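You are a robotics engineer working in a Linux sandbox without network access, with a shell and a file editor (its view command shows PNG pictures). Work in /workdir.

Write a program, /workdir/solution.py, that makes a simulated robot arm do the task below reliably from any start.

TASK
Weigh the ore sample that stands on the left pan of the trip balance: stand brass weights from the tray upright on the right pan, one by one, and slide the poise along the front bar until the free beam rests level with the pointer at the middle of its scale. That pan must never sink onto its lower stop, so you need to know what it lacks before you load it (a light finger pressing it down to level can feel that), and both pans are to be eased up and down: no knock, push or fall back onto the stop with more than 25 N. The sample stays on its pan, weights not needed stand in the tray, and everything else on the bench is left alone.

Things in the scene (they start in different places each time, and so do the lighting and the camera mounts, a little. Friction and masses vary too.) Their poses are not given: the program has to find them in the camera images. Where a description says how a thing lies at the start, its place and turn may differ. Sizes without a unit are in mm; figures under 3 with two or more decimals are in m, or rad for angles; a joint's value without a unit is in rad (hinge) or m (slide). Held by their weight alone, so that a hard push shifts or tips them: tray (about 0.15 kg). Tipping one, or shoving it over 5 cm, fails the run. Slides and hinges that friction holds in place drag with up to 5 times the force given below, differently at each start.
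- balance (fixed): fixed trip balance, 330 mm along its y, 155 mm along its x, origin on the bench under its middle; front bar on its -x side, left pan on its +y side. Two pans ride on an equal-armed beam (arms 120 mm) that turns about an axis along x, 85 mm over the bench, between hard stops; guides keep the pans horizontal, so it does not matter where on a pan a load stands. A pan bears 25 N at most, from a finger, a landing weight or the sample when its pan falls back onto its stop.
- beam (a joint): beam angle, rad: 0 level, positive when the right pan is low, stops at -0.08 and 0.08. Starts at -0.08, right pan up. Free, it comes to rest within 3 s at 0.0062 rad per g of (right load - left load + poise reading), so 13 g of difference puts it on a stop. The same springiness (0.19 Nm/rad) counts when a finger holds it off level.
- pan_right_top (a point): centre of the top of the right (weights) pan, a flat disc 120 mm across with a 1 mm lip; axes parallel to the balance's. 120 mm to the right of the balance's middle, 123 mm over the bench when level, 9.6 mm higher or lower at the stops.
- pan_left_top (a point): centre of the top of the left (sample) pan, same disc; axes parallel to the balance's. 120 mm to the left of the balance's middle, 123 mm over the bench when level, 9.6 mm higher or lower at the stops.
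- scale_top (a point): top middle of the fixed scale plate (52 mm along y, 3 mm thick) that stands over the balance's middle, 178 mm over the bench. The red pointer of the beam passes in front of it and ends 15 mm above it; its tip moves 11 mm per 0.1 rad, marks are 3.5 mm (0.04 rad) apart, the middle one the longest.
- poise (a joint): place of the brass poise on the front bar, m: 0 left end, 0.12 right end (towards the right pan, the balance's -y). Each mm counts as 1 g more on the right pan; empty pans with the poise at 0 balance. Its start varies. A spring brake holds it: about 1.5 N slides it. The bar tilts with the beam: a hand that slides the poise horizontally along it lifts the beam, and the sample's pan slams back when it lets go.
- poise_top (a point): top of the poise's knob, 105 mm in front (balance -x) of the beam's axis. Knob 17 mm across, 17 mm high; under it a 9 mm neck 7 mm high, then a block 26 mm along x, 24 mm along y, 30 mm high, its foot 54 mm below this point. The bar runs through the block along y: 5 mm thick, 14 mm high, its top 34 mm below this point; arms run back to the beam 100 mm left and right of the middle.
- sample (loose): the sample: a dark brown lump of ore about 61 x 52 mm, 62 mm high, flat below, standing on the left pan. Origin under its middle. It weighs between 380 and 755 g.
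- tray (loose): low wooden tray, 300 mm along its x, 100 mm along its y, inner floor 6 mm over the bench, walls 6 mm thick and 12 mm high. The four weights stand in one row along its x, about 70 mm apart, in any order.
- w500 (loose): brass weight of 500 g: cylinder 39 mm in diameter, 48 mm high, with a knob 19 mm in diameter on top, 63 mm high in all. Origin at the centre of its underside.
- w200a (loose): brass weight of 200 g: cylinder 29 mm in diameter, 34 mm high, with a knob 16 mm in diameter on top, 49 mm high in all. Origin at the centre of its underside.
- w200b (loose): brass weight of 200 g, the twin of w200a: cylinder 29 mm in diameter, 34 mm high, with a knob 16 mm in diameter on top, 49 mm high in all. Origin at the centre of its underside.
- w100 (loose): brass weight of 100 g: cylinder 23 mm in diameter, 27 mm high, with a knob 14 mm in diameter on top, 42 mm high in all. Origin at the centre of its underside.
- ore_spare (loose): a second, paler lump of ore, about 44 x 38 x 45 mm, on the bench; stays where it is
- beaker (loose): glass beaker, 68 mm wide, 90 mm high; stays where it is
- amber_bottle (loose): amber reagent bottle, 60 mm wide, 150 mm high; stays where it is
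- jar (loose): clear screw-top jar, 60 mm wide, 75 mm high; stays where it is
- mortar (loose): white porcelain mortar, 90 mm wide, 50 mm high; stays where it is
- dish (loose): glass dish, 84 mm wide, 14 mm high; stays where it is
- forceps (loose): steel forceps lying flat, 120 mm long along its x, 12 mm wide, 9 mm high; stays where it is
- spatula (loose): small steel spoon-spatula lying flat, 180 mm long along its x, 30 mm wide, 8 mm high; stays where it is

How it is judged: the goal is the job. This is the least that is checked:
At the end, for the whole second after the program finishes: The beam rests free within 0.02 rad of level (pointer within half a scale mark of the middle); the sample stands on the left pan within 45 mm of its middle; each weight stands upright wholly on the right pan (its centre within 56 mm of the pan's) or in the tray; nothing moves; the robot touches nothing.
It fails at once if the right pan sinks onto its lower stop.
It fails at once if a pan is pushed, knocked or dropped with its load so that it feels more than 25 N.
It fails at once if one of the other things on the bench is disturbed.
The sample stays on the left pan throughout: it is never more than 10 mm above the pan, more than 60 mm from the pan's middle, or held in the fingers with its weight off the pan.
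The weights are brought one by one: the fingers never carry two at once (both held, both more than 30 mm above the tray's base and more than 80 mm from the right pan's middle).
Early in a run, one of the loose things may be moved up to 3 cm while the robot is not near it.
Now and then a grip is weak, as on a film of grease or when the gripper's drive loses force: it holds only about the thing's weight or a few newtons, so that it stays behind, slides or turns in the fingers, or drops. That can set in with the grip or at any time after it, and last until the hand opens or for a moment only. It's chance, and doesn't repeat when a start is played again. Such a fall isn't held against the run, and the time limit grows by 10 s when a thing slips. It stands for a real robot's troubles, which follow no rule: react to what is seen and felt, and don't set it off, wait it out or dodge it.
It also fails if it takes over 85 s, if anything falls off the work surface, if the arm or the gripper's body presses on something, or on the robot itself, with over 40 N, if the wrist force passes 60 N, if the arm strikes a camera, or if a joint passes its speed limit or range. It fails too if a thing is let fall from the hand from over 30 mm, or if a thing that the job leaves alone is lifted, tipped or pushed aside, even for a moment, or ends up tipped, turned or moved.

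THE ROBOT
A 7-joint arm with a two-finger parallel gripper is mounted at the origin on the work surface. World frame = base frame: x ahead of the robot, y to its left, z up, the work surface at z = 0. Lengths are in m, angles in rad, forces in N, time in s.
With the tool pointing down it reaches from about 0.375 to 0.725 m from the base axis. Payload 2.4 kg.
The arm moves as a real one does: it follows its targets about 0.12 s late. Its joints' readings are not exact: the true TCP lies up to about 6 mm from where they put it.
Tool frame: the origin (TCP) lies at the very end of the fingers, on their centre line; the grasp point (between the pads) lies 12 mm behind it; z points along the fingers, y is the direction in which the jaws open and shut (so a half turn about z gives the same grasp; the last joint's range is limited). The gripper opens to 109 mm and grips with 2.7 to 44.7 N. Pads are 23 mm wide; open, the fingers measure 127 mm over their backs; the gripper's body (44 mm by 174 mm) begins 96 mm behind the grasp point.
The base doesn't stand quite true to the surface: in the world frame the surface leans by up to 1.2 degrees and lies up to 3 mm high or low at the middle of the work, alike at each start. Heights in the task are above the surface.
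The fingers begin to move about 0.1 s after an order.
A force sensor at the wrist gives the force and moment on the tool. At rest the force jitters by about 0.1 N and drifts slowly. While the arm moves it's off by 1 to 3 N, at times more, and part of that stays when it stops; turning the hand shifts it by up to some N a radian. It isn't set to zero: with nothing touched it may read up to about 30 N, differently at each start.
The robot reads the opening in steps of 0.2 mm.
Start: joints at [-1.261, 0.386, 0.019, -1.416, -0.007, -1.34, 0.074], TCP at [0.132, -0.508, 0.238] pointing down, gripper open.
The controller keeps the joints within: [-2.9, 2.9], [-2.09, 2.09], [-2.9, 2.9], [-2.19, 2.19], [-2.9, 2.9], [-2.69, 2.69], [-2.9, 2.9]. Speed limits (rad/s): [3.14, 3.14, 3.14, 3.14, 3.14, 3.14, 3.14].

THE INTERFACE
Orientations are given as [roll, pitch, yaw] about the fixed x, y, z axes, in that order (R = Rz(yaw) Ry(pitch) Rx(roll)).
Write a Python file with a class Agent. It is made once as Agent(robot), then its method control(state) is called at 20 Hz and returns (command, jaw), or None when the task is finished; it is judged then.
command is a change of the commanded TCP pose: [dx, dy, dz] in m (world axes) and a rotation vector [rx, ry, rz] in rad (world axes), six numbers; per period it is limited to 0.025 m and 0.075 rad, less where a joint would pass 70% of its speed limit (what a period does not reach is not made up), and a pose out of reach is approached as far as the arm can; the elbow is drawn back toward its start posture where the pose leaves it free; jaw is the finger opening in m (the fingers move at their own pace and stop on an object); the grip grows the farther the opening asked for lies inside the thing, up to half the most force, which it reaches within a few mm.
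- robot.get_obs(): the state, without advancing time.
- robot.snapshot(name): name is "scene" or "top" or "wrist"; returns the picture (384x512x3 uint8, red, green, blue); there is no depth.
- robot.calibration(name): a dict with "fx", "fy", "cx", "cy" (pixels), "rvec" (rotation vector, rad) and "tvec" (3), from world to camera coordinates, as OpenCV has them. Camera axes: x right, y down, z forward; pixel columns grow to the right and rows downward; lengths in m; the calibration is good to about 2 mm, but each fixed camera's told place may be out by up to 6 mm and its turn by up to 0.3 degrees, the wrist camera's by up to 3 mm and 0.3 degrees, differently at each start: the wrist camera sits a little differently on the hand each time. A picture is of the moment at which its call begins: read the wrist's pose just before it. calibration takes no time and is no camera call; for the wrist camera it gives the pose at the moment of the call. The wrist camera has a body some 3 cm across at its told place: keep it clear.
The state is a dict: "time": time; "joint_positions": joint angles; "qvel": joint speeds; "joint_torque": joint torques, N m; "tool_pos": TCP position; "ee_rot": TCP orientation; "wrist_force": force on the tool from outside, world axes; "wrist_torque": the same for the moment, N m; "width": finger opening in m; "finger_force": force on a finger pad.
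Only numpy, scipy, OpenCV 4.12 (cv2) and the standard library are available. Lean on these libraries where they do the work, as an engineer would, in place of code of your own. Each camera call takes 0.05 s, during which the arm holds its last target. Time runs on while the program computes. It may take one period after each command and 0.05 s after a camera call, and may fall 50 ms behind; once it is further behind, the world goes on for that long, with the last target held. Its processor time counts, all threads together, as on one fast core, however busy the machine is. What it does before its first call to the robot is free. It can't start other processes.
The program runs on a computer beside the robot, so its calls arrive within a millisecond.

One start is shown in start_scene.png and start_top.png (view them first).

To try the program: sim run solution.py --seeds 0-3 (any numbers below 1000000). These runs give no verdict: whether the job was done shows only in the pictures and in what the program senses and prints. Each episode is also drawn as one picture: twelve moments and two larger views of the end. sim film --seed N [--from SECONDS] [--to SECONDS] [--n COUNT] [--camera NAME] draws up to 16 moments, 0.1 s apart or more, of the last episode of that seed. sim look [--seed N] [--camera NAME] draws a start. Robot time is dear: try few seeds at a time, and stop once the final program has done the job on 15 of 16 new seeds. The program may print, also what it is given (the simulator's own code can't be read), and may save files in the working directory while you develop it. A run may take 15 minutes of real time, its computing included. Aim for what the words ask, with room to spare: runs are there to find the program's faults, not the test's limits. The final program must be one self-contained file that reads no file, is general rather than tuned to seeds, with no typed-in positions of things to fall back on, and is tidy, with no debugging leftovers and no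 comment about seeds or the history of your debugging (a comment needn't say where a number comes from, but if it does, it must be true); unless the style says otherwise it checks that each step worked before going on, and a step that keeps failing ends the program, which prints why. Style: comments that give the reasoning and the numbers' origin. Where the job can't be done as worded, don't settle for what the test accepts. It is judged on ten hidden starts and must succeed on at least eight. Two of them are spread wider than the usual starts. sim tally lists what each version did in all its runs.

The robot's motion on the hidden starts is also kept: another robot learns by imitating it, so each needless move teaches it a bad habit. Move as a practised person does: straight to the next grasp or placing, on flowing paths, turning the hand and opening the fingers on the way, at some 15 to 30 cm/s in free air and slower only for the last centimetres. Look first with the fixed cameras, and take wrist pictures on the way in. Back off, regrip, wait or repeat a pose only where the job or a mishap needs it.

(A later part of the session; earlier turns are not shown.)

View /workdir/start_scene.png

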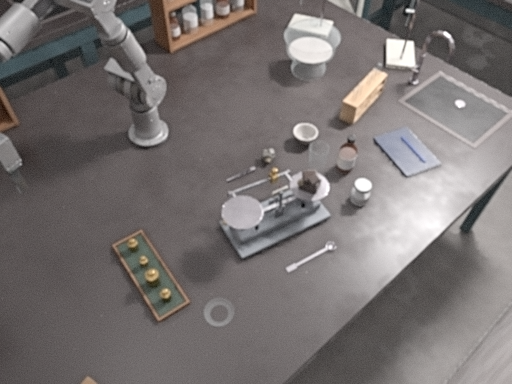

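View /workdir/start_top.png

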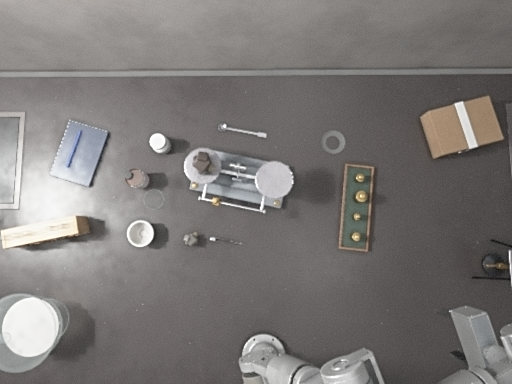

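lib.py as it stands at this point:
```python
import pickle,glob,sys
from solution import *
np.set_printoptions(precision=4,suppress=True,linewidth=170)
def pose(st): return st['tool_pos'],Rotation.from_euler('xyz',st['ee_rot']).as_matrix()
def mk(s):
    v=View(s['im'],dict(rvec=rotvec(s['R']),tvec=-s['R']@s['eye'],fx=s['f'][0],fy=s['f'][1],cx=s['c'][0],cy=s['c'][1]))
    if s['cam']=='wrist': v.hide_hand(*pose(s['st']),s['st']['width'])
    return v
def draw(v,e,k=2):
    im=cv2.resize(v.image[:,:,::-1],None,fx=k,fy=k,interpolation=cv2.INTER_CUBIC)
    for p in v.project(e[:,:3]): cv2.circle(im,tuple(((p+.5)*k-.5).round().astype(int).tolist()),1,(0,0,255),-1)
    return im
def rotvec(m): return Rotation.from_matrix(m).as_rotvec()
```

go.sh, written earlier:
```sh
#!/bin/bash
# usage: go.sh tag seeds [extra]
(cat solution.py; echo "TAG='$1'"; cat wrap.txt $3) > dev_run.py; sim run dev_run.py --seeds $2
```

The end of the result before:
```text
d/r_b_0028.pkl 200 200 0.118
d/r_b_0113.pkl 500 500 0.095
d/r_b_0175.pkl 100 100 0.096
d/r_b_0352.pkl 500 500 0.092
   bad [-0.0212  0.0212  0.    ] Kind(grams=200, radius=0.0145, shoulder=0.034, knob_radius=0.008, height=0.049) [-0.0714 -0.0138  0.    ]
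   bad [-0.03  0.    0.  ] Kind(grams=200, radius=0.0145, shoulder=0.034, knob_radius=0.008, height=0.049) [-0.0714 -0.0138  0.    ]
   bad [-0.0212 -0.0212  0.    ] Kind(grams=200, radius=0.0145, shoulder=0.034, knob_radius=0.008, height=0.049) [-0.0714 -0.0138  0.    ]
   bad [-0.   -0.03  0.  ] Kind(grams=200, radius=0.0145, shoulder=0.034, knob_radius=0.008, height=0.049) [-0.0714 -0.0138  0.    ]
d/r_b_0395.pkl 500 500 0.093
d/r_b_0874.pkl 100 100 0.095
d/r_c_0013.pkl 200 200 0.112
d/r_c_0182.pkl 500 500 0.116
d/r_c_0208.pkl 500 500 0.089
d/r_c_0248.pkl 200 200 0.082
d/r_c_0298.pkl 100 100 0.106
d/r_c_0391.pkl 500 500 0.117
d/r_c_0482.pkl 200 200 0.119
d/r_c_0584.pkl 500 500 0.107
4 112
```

```bash
cd /workdir; cat > e.py <<'E'
from lib import *
log,sh=pickle.load(open('d/r_b_0352.pkl','rb')); top=mk(sh[0]); T=find_tray(top)
s=[s for s in sh if s['by']=='come_over_weight'][0]; v=mk(s); im=v.image[:,:,::-1].copy(); B=v.brass_blobs(); cv2.drawContours(im,B,-1,(0,0,255))
print([v.on_plane(centroid(b),.05*Z) for b in B],[w.base for w in find_weights(top,T)])
cv2.imwrite('m.png',cv2.resize(im,None,fx=2,fy=2))
E
python3 e.py
```

View /workdir/m.png

```text
[array([ 0.5788, -0.3587,  0.05  ]), array([ 0.5108, -0.3754,  0.05  ]), array([ 0.4463, -0.3899,  0.05  ]), array([ 0.3913, -0.3958,  0.05  ])] [array([ 0.3707, -0.394 ,  0.006 ]), array([ 0.4409, -0.3887,  0.006 ]), array([ 0.5091, -0.3726,  0.006 ]), array([ 0.5812, -0.3613,  0.006 ])]
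```

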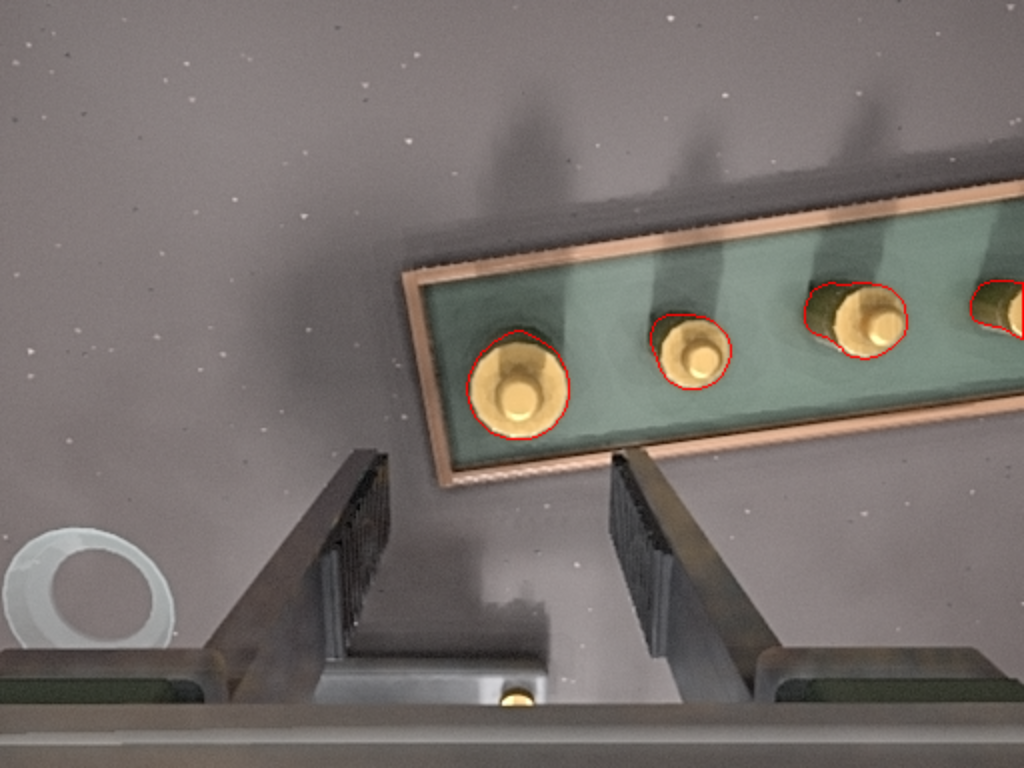

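```bash
cd /workdir && cat -n solution.py | sed -n 1,620p
```

```bash
cd /workdir && cat -n solution.py | sed -n '621,$p'
```

```bash
cd /workdir && cat c.py go.sh dbg.txt drop.txt; sim tally
```

```text
     1	"""Weigh an ore sample on a trip balance.
     2	
     3	1. The top camera finds the balance, its poise, the tray and the weights; wrist pictures taken
     4	   on the way in refine each of them by fitting model edges.
     5	2. The closed fingertips ease the empty right pan down to level: their load is what it lacks.
     6	3. If the poise as it stands would make the planned weights too heavy, it is slid back first.
     7	4. One or two weights are carried over and set down by touch.
     8	5. The poise is slid by what still lacks, and the pointer is read and, if need be, corrected.
     9	
    10	The hand works with its jaws across the front bar and its camera on the side away from the
    11	balance. That one attitude suits the pan, the tray and the poise, so it hardly has to turn.
    12	The job is a generator that yields one command per control period. Units are m, rad, N, s, and
    13	grams where loads are meant.
    14	"""
    15	from collections import deque
    16	from dataclasses import dataclass, replace
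    17	from itertools import product
    18	
    19	import cv2
    20	import numpy as np
    21	from scipy.optimize import least_squares, linear_sum_assignment
    22	from scipy.spatial.transform import Rotation
    23	
    24	cv2.setNumThreads(1)  # all threads' time is counted, so more of them gain nothing
    25	X, Y, Z = np.eye(3)
    26	DT = 0.05
    27	LAG = 0.125  # the arm follows its targets about this late
    28	N_PER_G = 0.00981
    29	
    30	# The balance in its own frame and the tray, from the task's description.
    31	AXIS_Z, ARM, STOP = 0.085, 0.120, 0.08
    32	PAN_Z, PAN_R = 0.123, 0.060
    33	BAR_X, POISE_RANGE = -0.105, 0.120
    34	RAD_PER_G = 0.0062
    35	TRAY_FLOOR, TRAY_WALL = 0.006, 0.012
    36	# Sizes the description leaves out, measured in wrist pictures. The bar's middle is level with
    37	# the beam's axis; heights on the beam are counted from there.
    38	BAR_TOP, CAP_Y, CAP_TOP, ROD_HALF = 0.007, 0.1104, 0.010, 0.0037
    39	LIP_R = 0.0613  # outer radius of a pan's lip
    40	SCALE_X = 0.0105  # the scale's face stands this far behind the pointer
    41	SCREWS = ((-0.062, -0.147, 0.024), (-0.062, 0.147, 0.024))  # brass, so not to be taken for weights
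    42	
    43	FAST, CARRY, NEAR = 0.30, 0.25, 0.18  # m/s: empty hand, with a weight, final approach
    44	CREEP = 0.012  # m/s into a contact: LAG lets the hand run on by only 1.5 mm
    45	ACCEL = 0.7  # m/s^2
    46	TURN_RATE = 1.1  # rad/s, inside the 1.5 rad/s that a command may ask for
    47	JAW_PLAY = 0.018  # 9 mm each side of a weight; the gaps in the row are about 36 mm
    48	POISE_JAW = 0.046  # 10 mm each side of the poise's block
    49	SQUEEZE = 0.008  # an order this far inside a thing gives the full grip of 22 N
    50	WEAK_GRIP = 12.0  # N, about half of that
    51	LEANS = np.radians([30, 15, 45, 0])  # of the hand taking a weight that lies on its side, best first
    52	LEVEL = 0.012  # rad: 0.02 is allowed, and the pointer is read to about 0.002
    53	SAFE_EXCESS = 4  # g too much on the right; 13 g would sink the pan, and the pads feel to about 2 g
    54	
    55	
    56	@dataclass(frozen=True)
    57	class Kind:
    58	    grams: int
    59	    radius: float
    60	    shoulder: float  # height of the cylinder under the knob
    61	    knob_radius: float
    62	    height: float
    63	
    64	
    65	KINDS = {100: Kind(100, 0.0115, 0.027, 0.007, 0.042),
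    66	         200: Kind(200, 0.0145, 0.034, 0.008, 0.049),
    67	         500: Kind(500, 0.0195, 0.048, 0.0095, 0.063)}
    68	# Lighter weight first: the pan is then held firmly on its stop when that one lands, and the
    69	# last one still gives a step of at least 2 N to feel.
    70	LOADS = {300: (100, 200), 400: (200, 200), 500: (500,), 600: (100, 500), 700: (200, 500)}
    71	
    72	
    73	class Failure(Exception):
    74	    """A step that cannot be completed; the text says why."""
    75	
    76	
    77	# ---------------------------------------------------------------------------------- geometry
    78	
    79	def rot(axis, angle=1.0):
    80	    return cv2.Rodrigues(np.asarray(axis, float) * angle)[0]
    81	
    82	
    83	def hand_frame(yaw, pitch):
    84	    """Fingers down; a positive pitch leans the wrist towards the camera's side."""
    85	    return rot(Z, yaw) @ rot(Y, pitch) @ rot(X, np.pi)
    86	
    87	
    88	def at_height(p, z):
    89	    return np.array([p[0], p[1], z])
    90	
    91	
    92	def apart(a, b):
    93	    """Horizontal distance."""
    94	    return np.hypot(a[0] - b[0], a[1] - b[1])
    95	
    96	
    97	def span(reach, step):
    98	    return np.arange(-reach, reach + step / 2, step)
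    99	
   100	
   101	def segment(a, b, n):
   102	    """Samples of a model edge, as rows of point and direction."""
   103	    along = np.subtract(b, a)
   104	    return np.c_[np.linspace(a, b, n), np.tile(along / np.linalg.norm(along), (n, 1))]
   105	
   106	
   107	def circle(z, radius, n):
   108	    a = np.arange(n) * 2 * np.pi / n
   109	    return np.c_[radius * np.cos(a), radius * np.sin(a), np.full(n, z), -np.sin(a), np.cos(a), np.zeros(n)]
   110	
   111	
   112	def shifted(edges, t):
   113	    """Edges moved by one shift, or a stack of them for an array of shifts."""
   114	    return edges + np.concatenate([t, np.zeros_like(t)], axis=-1)[..., None, :]
   115	
   116	
   117	def moved(edges, R, t):
   118	    return np.hstack([edges[:, :3] @ R.T + t, edges[:, 3:] @ R.T])
   119	
   120	
   121	# ------------------------------------------------------------------------------ vision tools
   122	
   123	def sample(image, px):
   124	    return cv2.remap(image, px.astype(np.float32), None, cv2.INTER_LINEAR)
   125	
   126	
   127	def yellowness(rgb):
   128	    """In wrist pictures about 0.3 on brass, 0.1 on the tray's wood and 0 on felt, steel and bench."""
   129	    return (np.minimum(rgb[..., 0], rgb[..., 1]) - rgb[..., 2]) / (rgb[..., 0] + 30)
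   130	
   131	
   132	def centroid(contour_or_mask):
   133	    m = cv2.moments(contour_or_mask)
   134	    return np.array([m["m10"], m["m01"]]) / max(m["m00"], 1e-9)
   135	
   136	
   137	class View:
   138	    """One picture, with the pose of the camera that took it."""
   139	
   140	    def __init__(self, image, calib):
   141	        self.image = image
   142	        self.smooth = cv2.GaussianBlur(image.astype(np.float32), (0, 0), 0.8)
   143	        self.R = rot(calib["rvec"])
   144	        self.eye = -self.R.T @ np.asarray(calib["tvec"], float)
   145	        self.f = np.array([calib["fx"], calib["fy"]])
   146	        self.c = np.array([calib["cx"], calib["cy"]])
   147	        self.clear = np.ones(image.shape[:2], np.float32)  # 0 where the hand hides the scene
   148	
   149	    def project(self, points):
   150	        cam = (points - self.eye) @ self.R.T
   151	        return cam[..., :2] / np.maximum(cam[..., 2:], 1e-3) * self.f + self.c
   152	
   153	    def on_plane(self, pixel, point, normal=Z):
   154	        ray = self.R.T @ np.append((pixel - self.c) / self.f, 1.0)
   155	        return self.eye + ray * ((point - self.eye) @ normal) / (ray @ normal)
   156	
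   157	    def metres_per_pixel(self, point):
   158	        return (point - self.eye) @ self.R[2] / self.f[0]
   159	
   160	    def blank(self):
   161	        return np.zeros(self.clear.shape, np.uint8)
   162	
   163	    def hide_hand(self, tcp, hand, width):
   164	        self.clear[318:] = 0  # the gripper's body fills the rows below
   165	        for side in (-1, 1):
   166	            corners = np.array(list(product((-0.015, 0.015), side * (width / 2 + np.array([-0.002, 0.011])),
   167	                                            (0.002, -0.085))))
   168	            cv2.fillConvexPoly(self.clear, cv2.convexHull(self.project(tcp + corners @ hand.T).astype(np.int32)), 0)
   169	
   170	    def shows(self, edges):
   171	        return sample(self.clear, self.project(edges[None, :, :3])).min() > 0
   172	
   173	    def plan(self, origin, R, half, cell):
   174	        """The picture resampled on a rectangle in a plane, and the points sampled."""
   175	        x, y = np.meshgrid(span(half[0], cell), span(half[1], cell))
   176	        points = origin + np.stack([x, y, 0 * x], axis=-1) @ R.T
   177	        return sample(self.smooth, self.project(points)), points
   178	
   179	    def pixels_and_normals(self, edges):
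   180	        px = self.project(edges[..., :3])
   181	        along = self.project(edges[..., :3] + 1e-3 * edges[..., 3:]) - px
   182	        along /= np.linalg.norm(along, axis=-1, keepdims=True) + 1e-9
   183	        return px, along[..., ::-1] * [-1, 1]
   184	
   185	    def contrast(self, px, normal):
   186	        """Colour step across the normals at a 2-D array of pixels; 0 where hidden."""
   187	        step = sample(self.smooth, px + normal) - sample(self.smooth, px - normal)
   188	        seen = sample(self.clear, px + 2 * normal) * sample(self.clear, px - 2 * normal)
   189	        return np.sqrt(np.einsum("ijk,ijk->ij", step, step) / 3) * (seen > 0.99)
   190	
   191	    def brass_blobs(self, ignore=None):
   192	        """Outlines of brass things of a weight's size; the opening cuts off thin streaks of tray wall."""
   193	        mask = (yellowness(self.smooth) > 0.15).astype(np.uint8)
   194	        if ignore is not None:
   195	            mask[ignore > 0] = 0
   196	        mask = cv2.morphologyEx(mask, cv2.MORPH_OPEN, cv2.getStructuringElement(cv2.MORPH_ELLIPSE, (7, 7)))
   197	        contours, _ = cv2.findContours(mask, cv2.RETR_EXTERNAL, cv2.CHAIN_APPROX_SIMPLE)
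   198	        return [c for c in contours if cv2.contourArea(c) > 150]
   199	
   200	
   201	def best_match(view, candidates):
   202	    """Index of the best in a stack of edge models. Contrast is capped so that glints don't decide."""
   203	    return np.argmax(np.minimum(view.contrast(*view.pixels_and_normals(candidates)), 30).mean(axis=1))
   204	
   205	
   206	def best_shift(view, edges, reach, step):
   207	    shifts = np.array(list(product(span(reach, step), span(reach, step), [0.0])))
   208	    return shifts[best_match(view, shifted(edges, shifts))]
   209	
   210	
   211	def fit_edges(view, model, start, sigma, reaches=(4, 3, 2)):
   212	    """Move the edges model(x) onto the picture's, looking `reaches` pixels to each side in turn.
   213	
   214	    sigma says how far each parameter may be expected to lie from `start`. Returns x and the
   215	    share of the visible samples that ended within a pixel of an edge.
   216	    """
   217	    x = start = np.array(start, float)
   218	    sigma = np.array(sigma)
   219	    for reach in reaches:
   220	        px, normal = view.pixels_and_normals(model(x))
   221	        offsets = span(reach, 0.5)
   222	        profile = view.contrast(px[:, None] + offsets[:, None] * normal[:, None], normal[:, None])
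   223	        k = np.argmax(profile[:, 1:-1] * np.exp(-0.5 * (offsets[1:-1] / reach) ** 2), axis=1) + 1
   224	        lo, mid, hi = (profile[np.arange(len(k)), k + i] for i in (-1, 0, 1))
   225	        miss = offsets[k] + 0.5 * np.clip(0.5 * (lo - hi) / np.minimum(lo - 2 * mid + hi, -1e-6), -1, 1)
   226	        seen = profile.min(axis=1) > 0
   227	        use = seen & (mid > 8)  # weaker steps are texture and noise
   228	        if use.sum() < 12:
   229	            return x, 0.0
   230	        jacobian = np.stack([100 * ((view.project(model(x + 0.01 * d)[:, :3]) - px) * normal).sum(axis=1)
   231	                             for d in np.diag(sigma)], axis=1)
   232	        system = np.vstack([jacobian[use], np.eye(len(x))])
   233	        wanted = np.r_[miss[use], (start - x) / sigma]
   234	        fit = least_squares(lambda u: system @ u - wanted, np.zeros(len(x)), lambda u: system.copy(),
   235	                            loss="cauchy", f_scale=reach / 4, max_nfev=12)
   236	        x = x + fit.x * sigma
   237	    return x, np.sum(np.abs(fit.fun[:use.sum()]) < 1.0) / seen.sum()
   238	
   239	
   240	# Expected errors of a pose (shift, then rotation vector). The top camera is too far away to
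   241	# tell height or lean; the wrist camera tells both.
   242	FROM_TOP = (0.005, 0.005, 1e-4, 1e-4, 1e-4, 0.03)
   243	FROM_WRIST = (0.003, 0.003, 0.004, 0.006, 0.006, 0.015)
   244	
   245	
   246	def refine(view, thing, sigma, reach=0.0, reaches=(4, 3, 2)):
   247	    """The balance or tray with its pose fitted to the picture, after a search of `reach` around it."""
   248	    def posed(x):
   249	        return replace(thing, origin=thing.origin + x[:3], R=rot(x[3:]) @ thing.R)
   250	
   251	    start = np.r_[best_shift(view, thing.edges()[::2], reach, 0.0015), 0, 0, 0]
   252	    x, matched = fit_edges(view, lambda x: posed(x).edges(), start, sigma, reaches)
   253	    if matched < 0.4:  # good fits reach 0.7 and more
   254	        raise Failure(f"the {type(thing).__name__.lower()} is not recognised in the picture")
   255	    return posed(x)
   256	
   257	
   258	def lens_offset(view, tcp, hand, width):
   259	    """Where the wrist camera is from its told place (tool axes), by where it sees the open fingertips."""
   260	    parts = []
   261	    for side in (-1, 1):
   262	        y = side * width / 2
   263	        parts += [segment((-0.009, y, 0), (0.009, y, 0), 10),  # the pad's end
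   264	                  segment((-0.0115, y, -0.003), (-0.0115, y, -0.030), 8),  # its far side
   265	                  segment((0.0125, y + side * 0.004, 0), (0.0125, y + side * 0.007, 0), 5)]  # the finger's end
   266	    edges = moved(np.vstack(parts), hand, tcp)
   267	    shift, matched = fit_edges(view, lambda x: shifted(edges, x), best_shift(view, edges, 0.005, 0.0005), [0.003] * 3)
   268	    if matched < 0.4:
   269	        raise Failure("the fingertips are not recognised in the wrist picture")
   270	    return -hand.T @ shift
   271	
   272	
   273	# ------------------------------------------------------------------------------- the balance
   274	
   275	# Top edges of the front bar, of the arms that carry it and of its end caps, about the beam's axis.
   276	BEAM_EDGES = np.vstack(
   277	    [segment((x, -0.092, BAR_TOP), (x, 0.092, BAR_TOP), 24) for x in (BAR_X - 0.0023, BAR_X + 0.0023)]
   278	    + [segment((-0.098, y + d, ROD_HALF), (-0.065, y + d, ROD_HALF), 7)
   279	       for y, d in product((-0.1, 0.1), (-ROD_HALF, ROD_HALF))]
   280	    + [segment((BAR_X - 0.004, y + d, CAP_TOP), (BAR_X + 0.004, y + d, CAP_TOP), 3)
   281	       for y, d in product((-CAP_Y, CAP_Y), (-0.0028, 0.0028))])
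   282	PAN_EDGES = circle(0.001, LIP_R, 64)
   283	# Points in the poise's block and on top of its knob, about the bar's middle.
   284	POISE_POINTS = np.vstack([list(product((-0.010, -0.006, 0.006, 0.010), span(0.012, 0.003), (0.005, 0.017))),
   285	                          circle(0.041, 0.007, 16)[:, :3]])
   286	
   287	
   288	@dataclass
   289	class Balance:
   290	    origin: np.ndarray
   291	    R: np.ndarray
< truncated lines 292-351 >
..., z = np.meshgrid(-span(0.030, cell), 0.167 - span(0.019, cell))
   352	    plane = balance.origin + np.stack([np.full_like(y, SCALE_X), y, z], axis=-1) @ balance.R.T
   353	    face = sample(view.image, view.project(plane))[..., 0].astype(np.float32)  # in red the pointer is pale
   354	    marks = np.zeros_like(face)
   355	    for i in range(-5, 6):  # widths and lengths as seen in wrist pictures
   356	        half, foot = (0.0009, 0.167) if i == 0 else (0.0006, 0.1715)
   357	        marks[(np.abs(y - i * 0.0035) < half) & (z > foot) & (z < 0.1775)] = -1
   358	    left, above = 40, 35  # cells trimmed off the template, which is how far it can search
   359	    template = cv2.GaussianBlur(marks, (0, 0), 2)[above:-55, left:-left]
   360	    _, quality, _, (col, row) = cv2.minMaxLoc(cv2.matchTemplate(face, template, cv2.TM_CCOEFF_NORMED))
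   361	    origin = balance.point(0, (left - col) * cell, (above - row) * cell)
   362	
   363	    tip = view.project(balance.point(0, 0, 0.180)).astype(int)
   364	    corner = np.maximum(tip - 35, 0)
   365	    rgb = view.smooth[corner[1]:tip[1] + 35, corner[0]:tip[0] + 35]
   366	    red = np.clip((rgb[..., 0] - rgb[..., 1:].max(axis=2)) / (rgb[..., 0] + 20) - 0.2, 0, 0.2)
   367	    if quality < 0.4 or red.sum() < 1.5:
   368	        return None
   369	    _, side, up = balance.R.T @ (view.on_plane(centroid(red) + corner, origin, balance.R[:, 0]) - origin)
   370	    return np.arctan2(-side, up - AXIS_Z)
   371	
   372	
   373	# ---------------------------------------------------------------------- the tray and weights
   374	
   375	def rim_line(inset, density=1):
   376	    x, y = 0.150 - inset, 0.050 - inset
   377	    sides = [segment((-0.14, s * y, TRAY_WALL), (0.14, s * y, TRAY_WALL), 16 * density) for s in (-1, 1)]
   378	    ends = [segment((s * x, -0.04, TRAY_WALL), (s * x, 0.04, TRAY_WALL), 8 * density) for s in (-1, 1)]
   379	    return np.vstack(sides + ends)
   380	
   381	
   382	RIM_EDGES = np.vstack([rim_line(0.0), rim_line(0.006)])
   383	RIM_MIDDLE = rim_line(0.003)[:, :3]
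   384	
   385	
   386	@dataclass
   387	class Tray:
   388	    origin: np.ndarray
   389	    R: np.ndarray
   390	
   391	    def edges(self):
   392	        return moved(RIM_EDGES, self.R, self.origin)
   393	
   394	    def holds(self, p):
   395	        return np.all(np.abs(self.R.T @ (p - self.origin))[:2] < (0.147, 0.047))
   396	
   397	
   398	def follow_rim(view, tray, reach, step, yaws, lifts=(0.0,)):
   399	    """The pose nearby that lays the rim's middle line on the most wood.
   400	
   401	    Edges alone would not do for a search: the rim's inner and outer ones look alike.
   402	    """
   403	    wood = cv2.GaussianBlur(np.clip(view.smooth[..., 0] - view.smooth[..., 1], 0, 50), (0, 0), 1.0)
   404	    # Only points well in view count, or poses that bring more of them into the picture would win.
   405	    px = view.project(tray.origin + RIM_MIDDLE @ tray.R.T)
   406	    middle = RIM_MIDDLE[np.all((px > 20) & (px < np.array(wood.shape[::-1]) - 20), axis=1)]
   407	    origins = tray.origin + np.array(list(product(span(reach, step), span(reach, step), lifts)))
   408	    turns = [rot(Z, yaw) @ tray.R for yaw in yaws]
   409	    scores = np.array([sample(wood, view.project(origins[:, None] + middle @ R.T)).mean(axis=1) for R in turns])
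   410	    i, j = np.unravel_index(scores.argmax(), scores.shape)
   411	    return Tray(origins[j], turns[i])
   412	
   413	
   414	def find_tray(top):
   415	    """Match green felt in a brown rim over all the bench that the arm can reach."""
   416	    cell, half = 0.005, 34
   417	    rgb, points = top.plan(np.array([0.45, 0, 0.01]), np.eye(3), (0.5, 0.8), cell)
   418	    green = rgb[..., 1] - rgb[..., 0]
   419	    x, y = np.meshgrid(*[np.arange(-half, half + 1) * cell] * 2)
   420	    found = []
   421	    for yaw in span(0.8, 0.08):
   422	        along, across = np.abs(x * np.cos(yaw) + y * np.sin(yaw)), np.abs(y * np.cos(yaw) - x * np.sin(yaw))
   423	        outside = np.maximum(along - 0.147, across - 0.047)
   424	        felt, rim = (outside < -0.008) & (across > 0.012), np.abs(outside - 0.002) < 0.006
   425	        match = cv2.matchTemplate(green, felt.astype(np.float32) - rim, cv2.TM_CCOEFF_NORMED)
   426	        _, score, _, (col, row) = cv2.minMaxLoc(match)
   427	        found.append((score, Tray(at_height(points[row + half, col + half], 0.0), rot(Z, yaw))))
   428	    score, tray = max(found, key=lambda f: f[0])
   429	    if score < 0.3:  # the tray scores 0.5 to 0.7
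   430	        raise Failure("the tray is not seen in the top picture")
   431	    return follow_rim(top, tray, 0.006, 0.0015, span(0.06, 0.01))
   432	
   433	
   434	def refine_tray(view, tray):
   435	    """The tray's pose, height included, from a wrist picture; it may have been moved by 3 cm."""
   436	    tray = follow_rim(view, tray, 0.044, 0.004, span(0.03, 0.03))
   437	    tray = follow_rim(view, tray, 0.0045, 0.0015, span(0.045, 0.015), span(0.009, 0.003))
   438	    return refine(view, tray, FROM_WRIST, reaches=(2, 2))
   439	
   440	
   441	@dataclass(eq=False)
   442	class Weight:
   443	    kind: Kind
   444	    base: np.ndarray  # centre of the underside
   445	    heading: float = None  # None if it stands; if it lies, the direction from its base to its knob
   446	
   447	    @property
   448	    def R(self):
   449	        return np.eye(3) if self.heading is None else rot(Z, self.heading) @ rot(Y, np.pi / 2)
   450	
   451	    @property
   452	    def centre(self):
   453	        return self.base + self.R[:, 2] * self.kind.shoulder / 2
   454	
   455	    def edges(self):
   456	        """Rims of shoulder and knob; their chamfers make them look a little smaller than they are."""
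   457	        kind = self.kind
   458	        rims = [circle(kind.shoulder, kind.radius - 0.0005, 32), circle(kind.height, kind.knob_radius - 0.0005, 12)]
   459	        return moved(np.vstack(rims), self.R, self.base)
   460	
   461	    def paint(self, view, mask, grow=0.0):
   462	        kind = self.kind
   463	        for radius, ends in (kind.radius, (0, kind.shoulder)), (kind.knob_radius, (kind.shoulder, kind.height)):
   464	            rings = np.vstack([circle(z, radius + grow, 16)[:, :3] for z in ends])
   465	            hull = cv2.convexHull(np.round(16 * view.project(self.base + rings @ self.R.T)).astype(np.int32))
   466	            cv2.fillConvexPoly(mask, hull, 1, shift=4)
   467	        return mask
   468	
   469	
   470	def find_weights(top, tray):
   471	    """The four yellowest spots in the tray, named by their order of size, smallest first."""
   472	    rgb, points = top.plan(tray.origin + 0.04 * Z, tray.R, (0.136, 0.032), 0.002)
   473	    brass = rgb[..., :2].min(axis=2) - rgb[..., 2]
   474	    brass -= np.percentile(brass, 20)
   475	    peaks, found = cv2.GaussianBlur(brass, (0, 0), 3), []
   476	    for _ in range(4):
   477	        _, peak, _, (col, row) = cv2.minMaxLoc(peaks)
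   478	        if peak < 3:
   479	            raise Failure("four weights are not seen in the tray")
   480	        distance = np.linalg.norm(points - points[row, col], axis=2)
   481	        spot = (distance < 0.028) & (brass > 0.5 * peak)
   482	        found.append((spot.sum(), at_height(points[spot].mean(axis=0), TRAY_FLOOR)))
   483	        peaks[distance < 0.038] = 0
   484	    found.sort(key=lambda f: f[0])
   485	    return [Weight(KINDS[grams], base) for grams, (_, base) in zip((100, 200, 200, 500), found)]
   486	
   487	
   488	def fit_standing(view, weight, reach, z_sigma=1e-5):
   489	    """Move a standing weight to where it is seen, within `reach`; False if it isn't.
   490	
   491	    The right model matches 0.7 to 0.9 and bare felt 0.3. A wrong one can match 0.65 on another
   492	    weight, so a wide search has to do better than a narrow one.
   493	    """
   494	    edges = weight.edges()
   495	    start = best_shift(view, edges[::2], reach, 0.0012)
   496	    shift, matched = fit_edges(view, lambda x: shifted(edges, x), start, (0.003, 0.003, z_sigma), (2, 2))
   497	    seen = matched > (0.5 if reach < 0.02 else 0.7)
   498	    if seen:
   499	        weight.base = weight.base + shift
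   500	    return seen
   501	
   502	
   503	def kind_of(view, blob, shoulder):
   504	    """The kind of standing weight whose radius is nearest that of the blob's inscribed circle."""
   505	    x, y, w, h = cv2.boundingRect(blob)
   506	    mask = cv2.fillPoly(np.zeros((h + 2, w + 2), np.uint8), [blob], 1, offset=(1 - x, 1 - y))
   507	    radius = cv2.distanceTransform(mask, cv2.DIST_L2, cv2.DIST_MASK_PRECISE).max() * view.metres_per_pixel(shoulder)
   508	    return min(KINDS.values(), key=lambda kind: abs(kind.radius + 0.0006 - radius))  # colour bleeds a little
   509	
   510	
   511	def fit_fallen(view, kind, blob, floor):
   512	    """The weight, standing or lying on a floor, whose outline covers the blob best, and their overlap."""
   513	    seen = cv2.fillPoly(view.blank(), [blob], 1)
   514	
   515	    def attempt(heading):
   516	        weight = Weight(kind, np.zeros(3), heading)
   517	        level = (floor + (kind.shoulder / 2 if heading is None else kind.radius)) * Z
   518	        target = view.on_plane(centroid(blob), level)
   519	        weight.base = target - weight.centre
   520	        weight.base += target - view.on_plane(centroid(weight.paint(view, view.blank())), level)
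   521	        drawn = weight.paint(view, view.blank())
   522	        return weight, np.count_nonzero(drawn & seen) / np.count_nonzero(drawn | seen)
   523	
   524	    rough, _ = max(map(attempt, np.radians(np.arange(0, 360, 20))), key=lambda f: f[1])
   525	    return max(map(attempt, [None, *(rough.heading + np.radians(span(12, 3)))]), key=lambda f: f[1])
   526	
   527	
   528	def new_brass(view, first, ignore):
   529	    """How clearly, and where within reach, a fixed camera sees brass that wasn't there at first."""
   530	    gain = yellowness(view.smooth) - cv2.dilate(yellowness(first.smooth), np.ones((5, 5), np.uint8))
   531	    gain[ignore > 0] = 0
   532	    x, y = np.meshgrid(np.arange(0.1, 0.8, 0.004), span(0.8, 0.004))
   533	    points = np.stack([x, y, np.full_like(x, 0.02)], axis=-1)
   534	    gain = sample(cv2.GaussianBlur(gain, (0, 0), 1.5), view.project(points)) * (np.abs(np.hypot(x, y) - 0.55) < 0.23)
   535	    return gain.max(), points.reshape(-1, 3)[gain.argmax()]
   536	
   537	
   538	# ------------------------------------------------------------------------------ motion tools
   539	
   540	def interpolate(at, knots, rows):
   541	    return np.array([np.interp(at, knots, column) for column in rows.T]).T
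   542	
   543	
   544	def rounded_path(points, cuts):
   545	    """Even samples of a polyline whose inner corners are rounded off from `cuts` away."""
   546	    out = [points[0]]
   547	    u = np.linspace(0, 1, 25)[:, None]
   548	    for i, cut in enumerate(cuts, start=1):
   549	        before, corner, after = out[-1], points[i], points[i + 1]
   550	        share = 1.0 if i == len(cuts) else cut / (cut + cuts[i])  # of a leg that two corners use
   551	        a = corner + (before - corner) * min(1.0, cut / (np.linalg.norm(before - corner) + 1e-9))
   552	        b = corner + (after - corner) * min(share, cut / (np.linalg.norm(after - corner) + 1e-9))
   553	        out += [*((1 - u) ** 2 * a + 2 * u * (1 - u) * corner + u ** 2 * b)]
   554	    out = np.array(out + [points[-1]])
   555	    s = np.r_[0, np.cumsum(np.linalg.norm(np.diff(out, axis=0), axis=1))]
   556	    return interpolate(np.linspace(0, s[-1], max(5, int(s[-1] / 0.002))), s, out)
   557	
   558	
   559	def path_times(path, speed, v_start, v_end):
   560	    """The times at a path's samples, within `speed` and the limits of acceleration along and across it."""
   561	    steps = np.diff(path, axis=0)
   562	    ds = np.linalg.norm(steps, axis=1).mean() + 1e-9
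   563	    bend = np.linalg.norm(np.diff(steps, axis=0), axis=1) / ds ** 2
   564	    v = np.r_[v_start, np.minimum(speed, np.sqrt(1.5 * ACCEL / (bend + 1e-6))), v_end]
   565	    for i in range(1, len(v)):
   566	        v[i] = min(v[i], np.sqrt(v[i - 1] ** 2 + 2 * ACCEL * ds))
   567	    for i in reversed(range(len(v) - 1)):
   568	        v[i] = min(v[i], np.sqrt(v[i + 1] ** 2 + 2 * ACCEL * ds))
   569	    return np.r_[0, np.cumsum(2 * ds / (v[1:] + v[:-1]))]
   570	
   571	
   572	# The undersides of the gripper's body and of the camera, in tool axes.
   573	HAND_POINTS = np.array([*product((-0.022, 0.022), span(0.087, 0.029), [-0.108]),
   574	                        *product((0.048, 0.088), (-0.02, 0.02), [-0.16])])
   575	
   576	
   577	def clearance(tcp, hand, opening, obstacles):
   578	    """Least gap between the hand and upright cylinders given as (middle of the top, radius)."""
   579	    profile = ((0, 0), (0.01, 0), (0.01, -0.04), (0.04, -0.085))  # a finger and its carriage
   580	    fingers = [(x, side * (opening / 2 + y), z)
   581	               for x, side, (y, z) in product((-0.0125, 0, 0.0125), (-1, 1), profile)]
   582	    tops, radii = map(np.array, zip(*obstacles))
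   583	    gaps = (tcp + np.vstack([fingers, HAND_POINTS]) @ hand.T)[:, None] - tops
   584	    return np.maximum(np.linalg.norm(gaps[..., :2], axis=2) - radii, gaps[..., 2]).min()
   585	
   586	
   587	def reach_margin(tcp, hand):
   588	    """How far a pose is inside the arm's reach. The sizes are fitted to logged poses and elbow angles."""
   589	    shoulder_to_wrist = np.linalg.norm(tcp - 0.33 * hand[:, 2] - 0.22 * Z)
   590	    return min(shoulder_to_wrist - 0.43, 0.80 - shoulder_to_wrist)
   591	
   592	
   593	def drawn_in(point, turn):
   594	    """The point, or if the arm would be at full stretch there, one nearer the base."""
   595	    while np.hypot(*point[:2]) > 0.55 and reach_margin(point, hand_frame(*turn)) < 0.02:
   596	        point = point * [0.99, 0.99, 1]
   597	    return point
   598	
   599	
   600	class Arm:
   601	    """Senses and basic moves. The moves are generators of commands."""
   602	
   603	    def __init__(self, robot):
   604	        self.robot = robot
   605	        self.state = robot.get_obs()
   606	        self.history = deque(maxlen=20)
   607	        self.lens_offset = np.zeros(3)
   608	        # What has been commanded. The yaw is never wrapped, which keeps the last joint in its range.
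   609	        self.pos, self.hand = self.tcp()
   610	        self.turn = np.array([self.state["ee_rot"][2], 0.0])  # yaw, pitch
   611	        self.velocity = np.zeros(3)
   612	        self.jaw = self.state["width"]
   613	
   614	    def tcp(self):
   615	        return np.array(self.state["tool_pos"]), Rotation.from_euler("xyz", self.state["ee_rot"]).as_matrix()
   616	
   617	    def mean(self, key, n):
   618	        return np.mean([state[key] for state in list(self.history)[-n:]], axis=0)
   619	
   620	    def look(self, camera="wrist", hide_hand=True):
```

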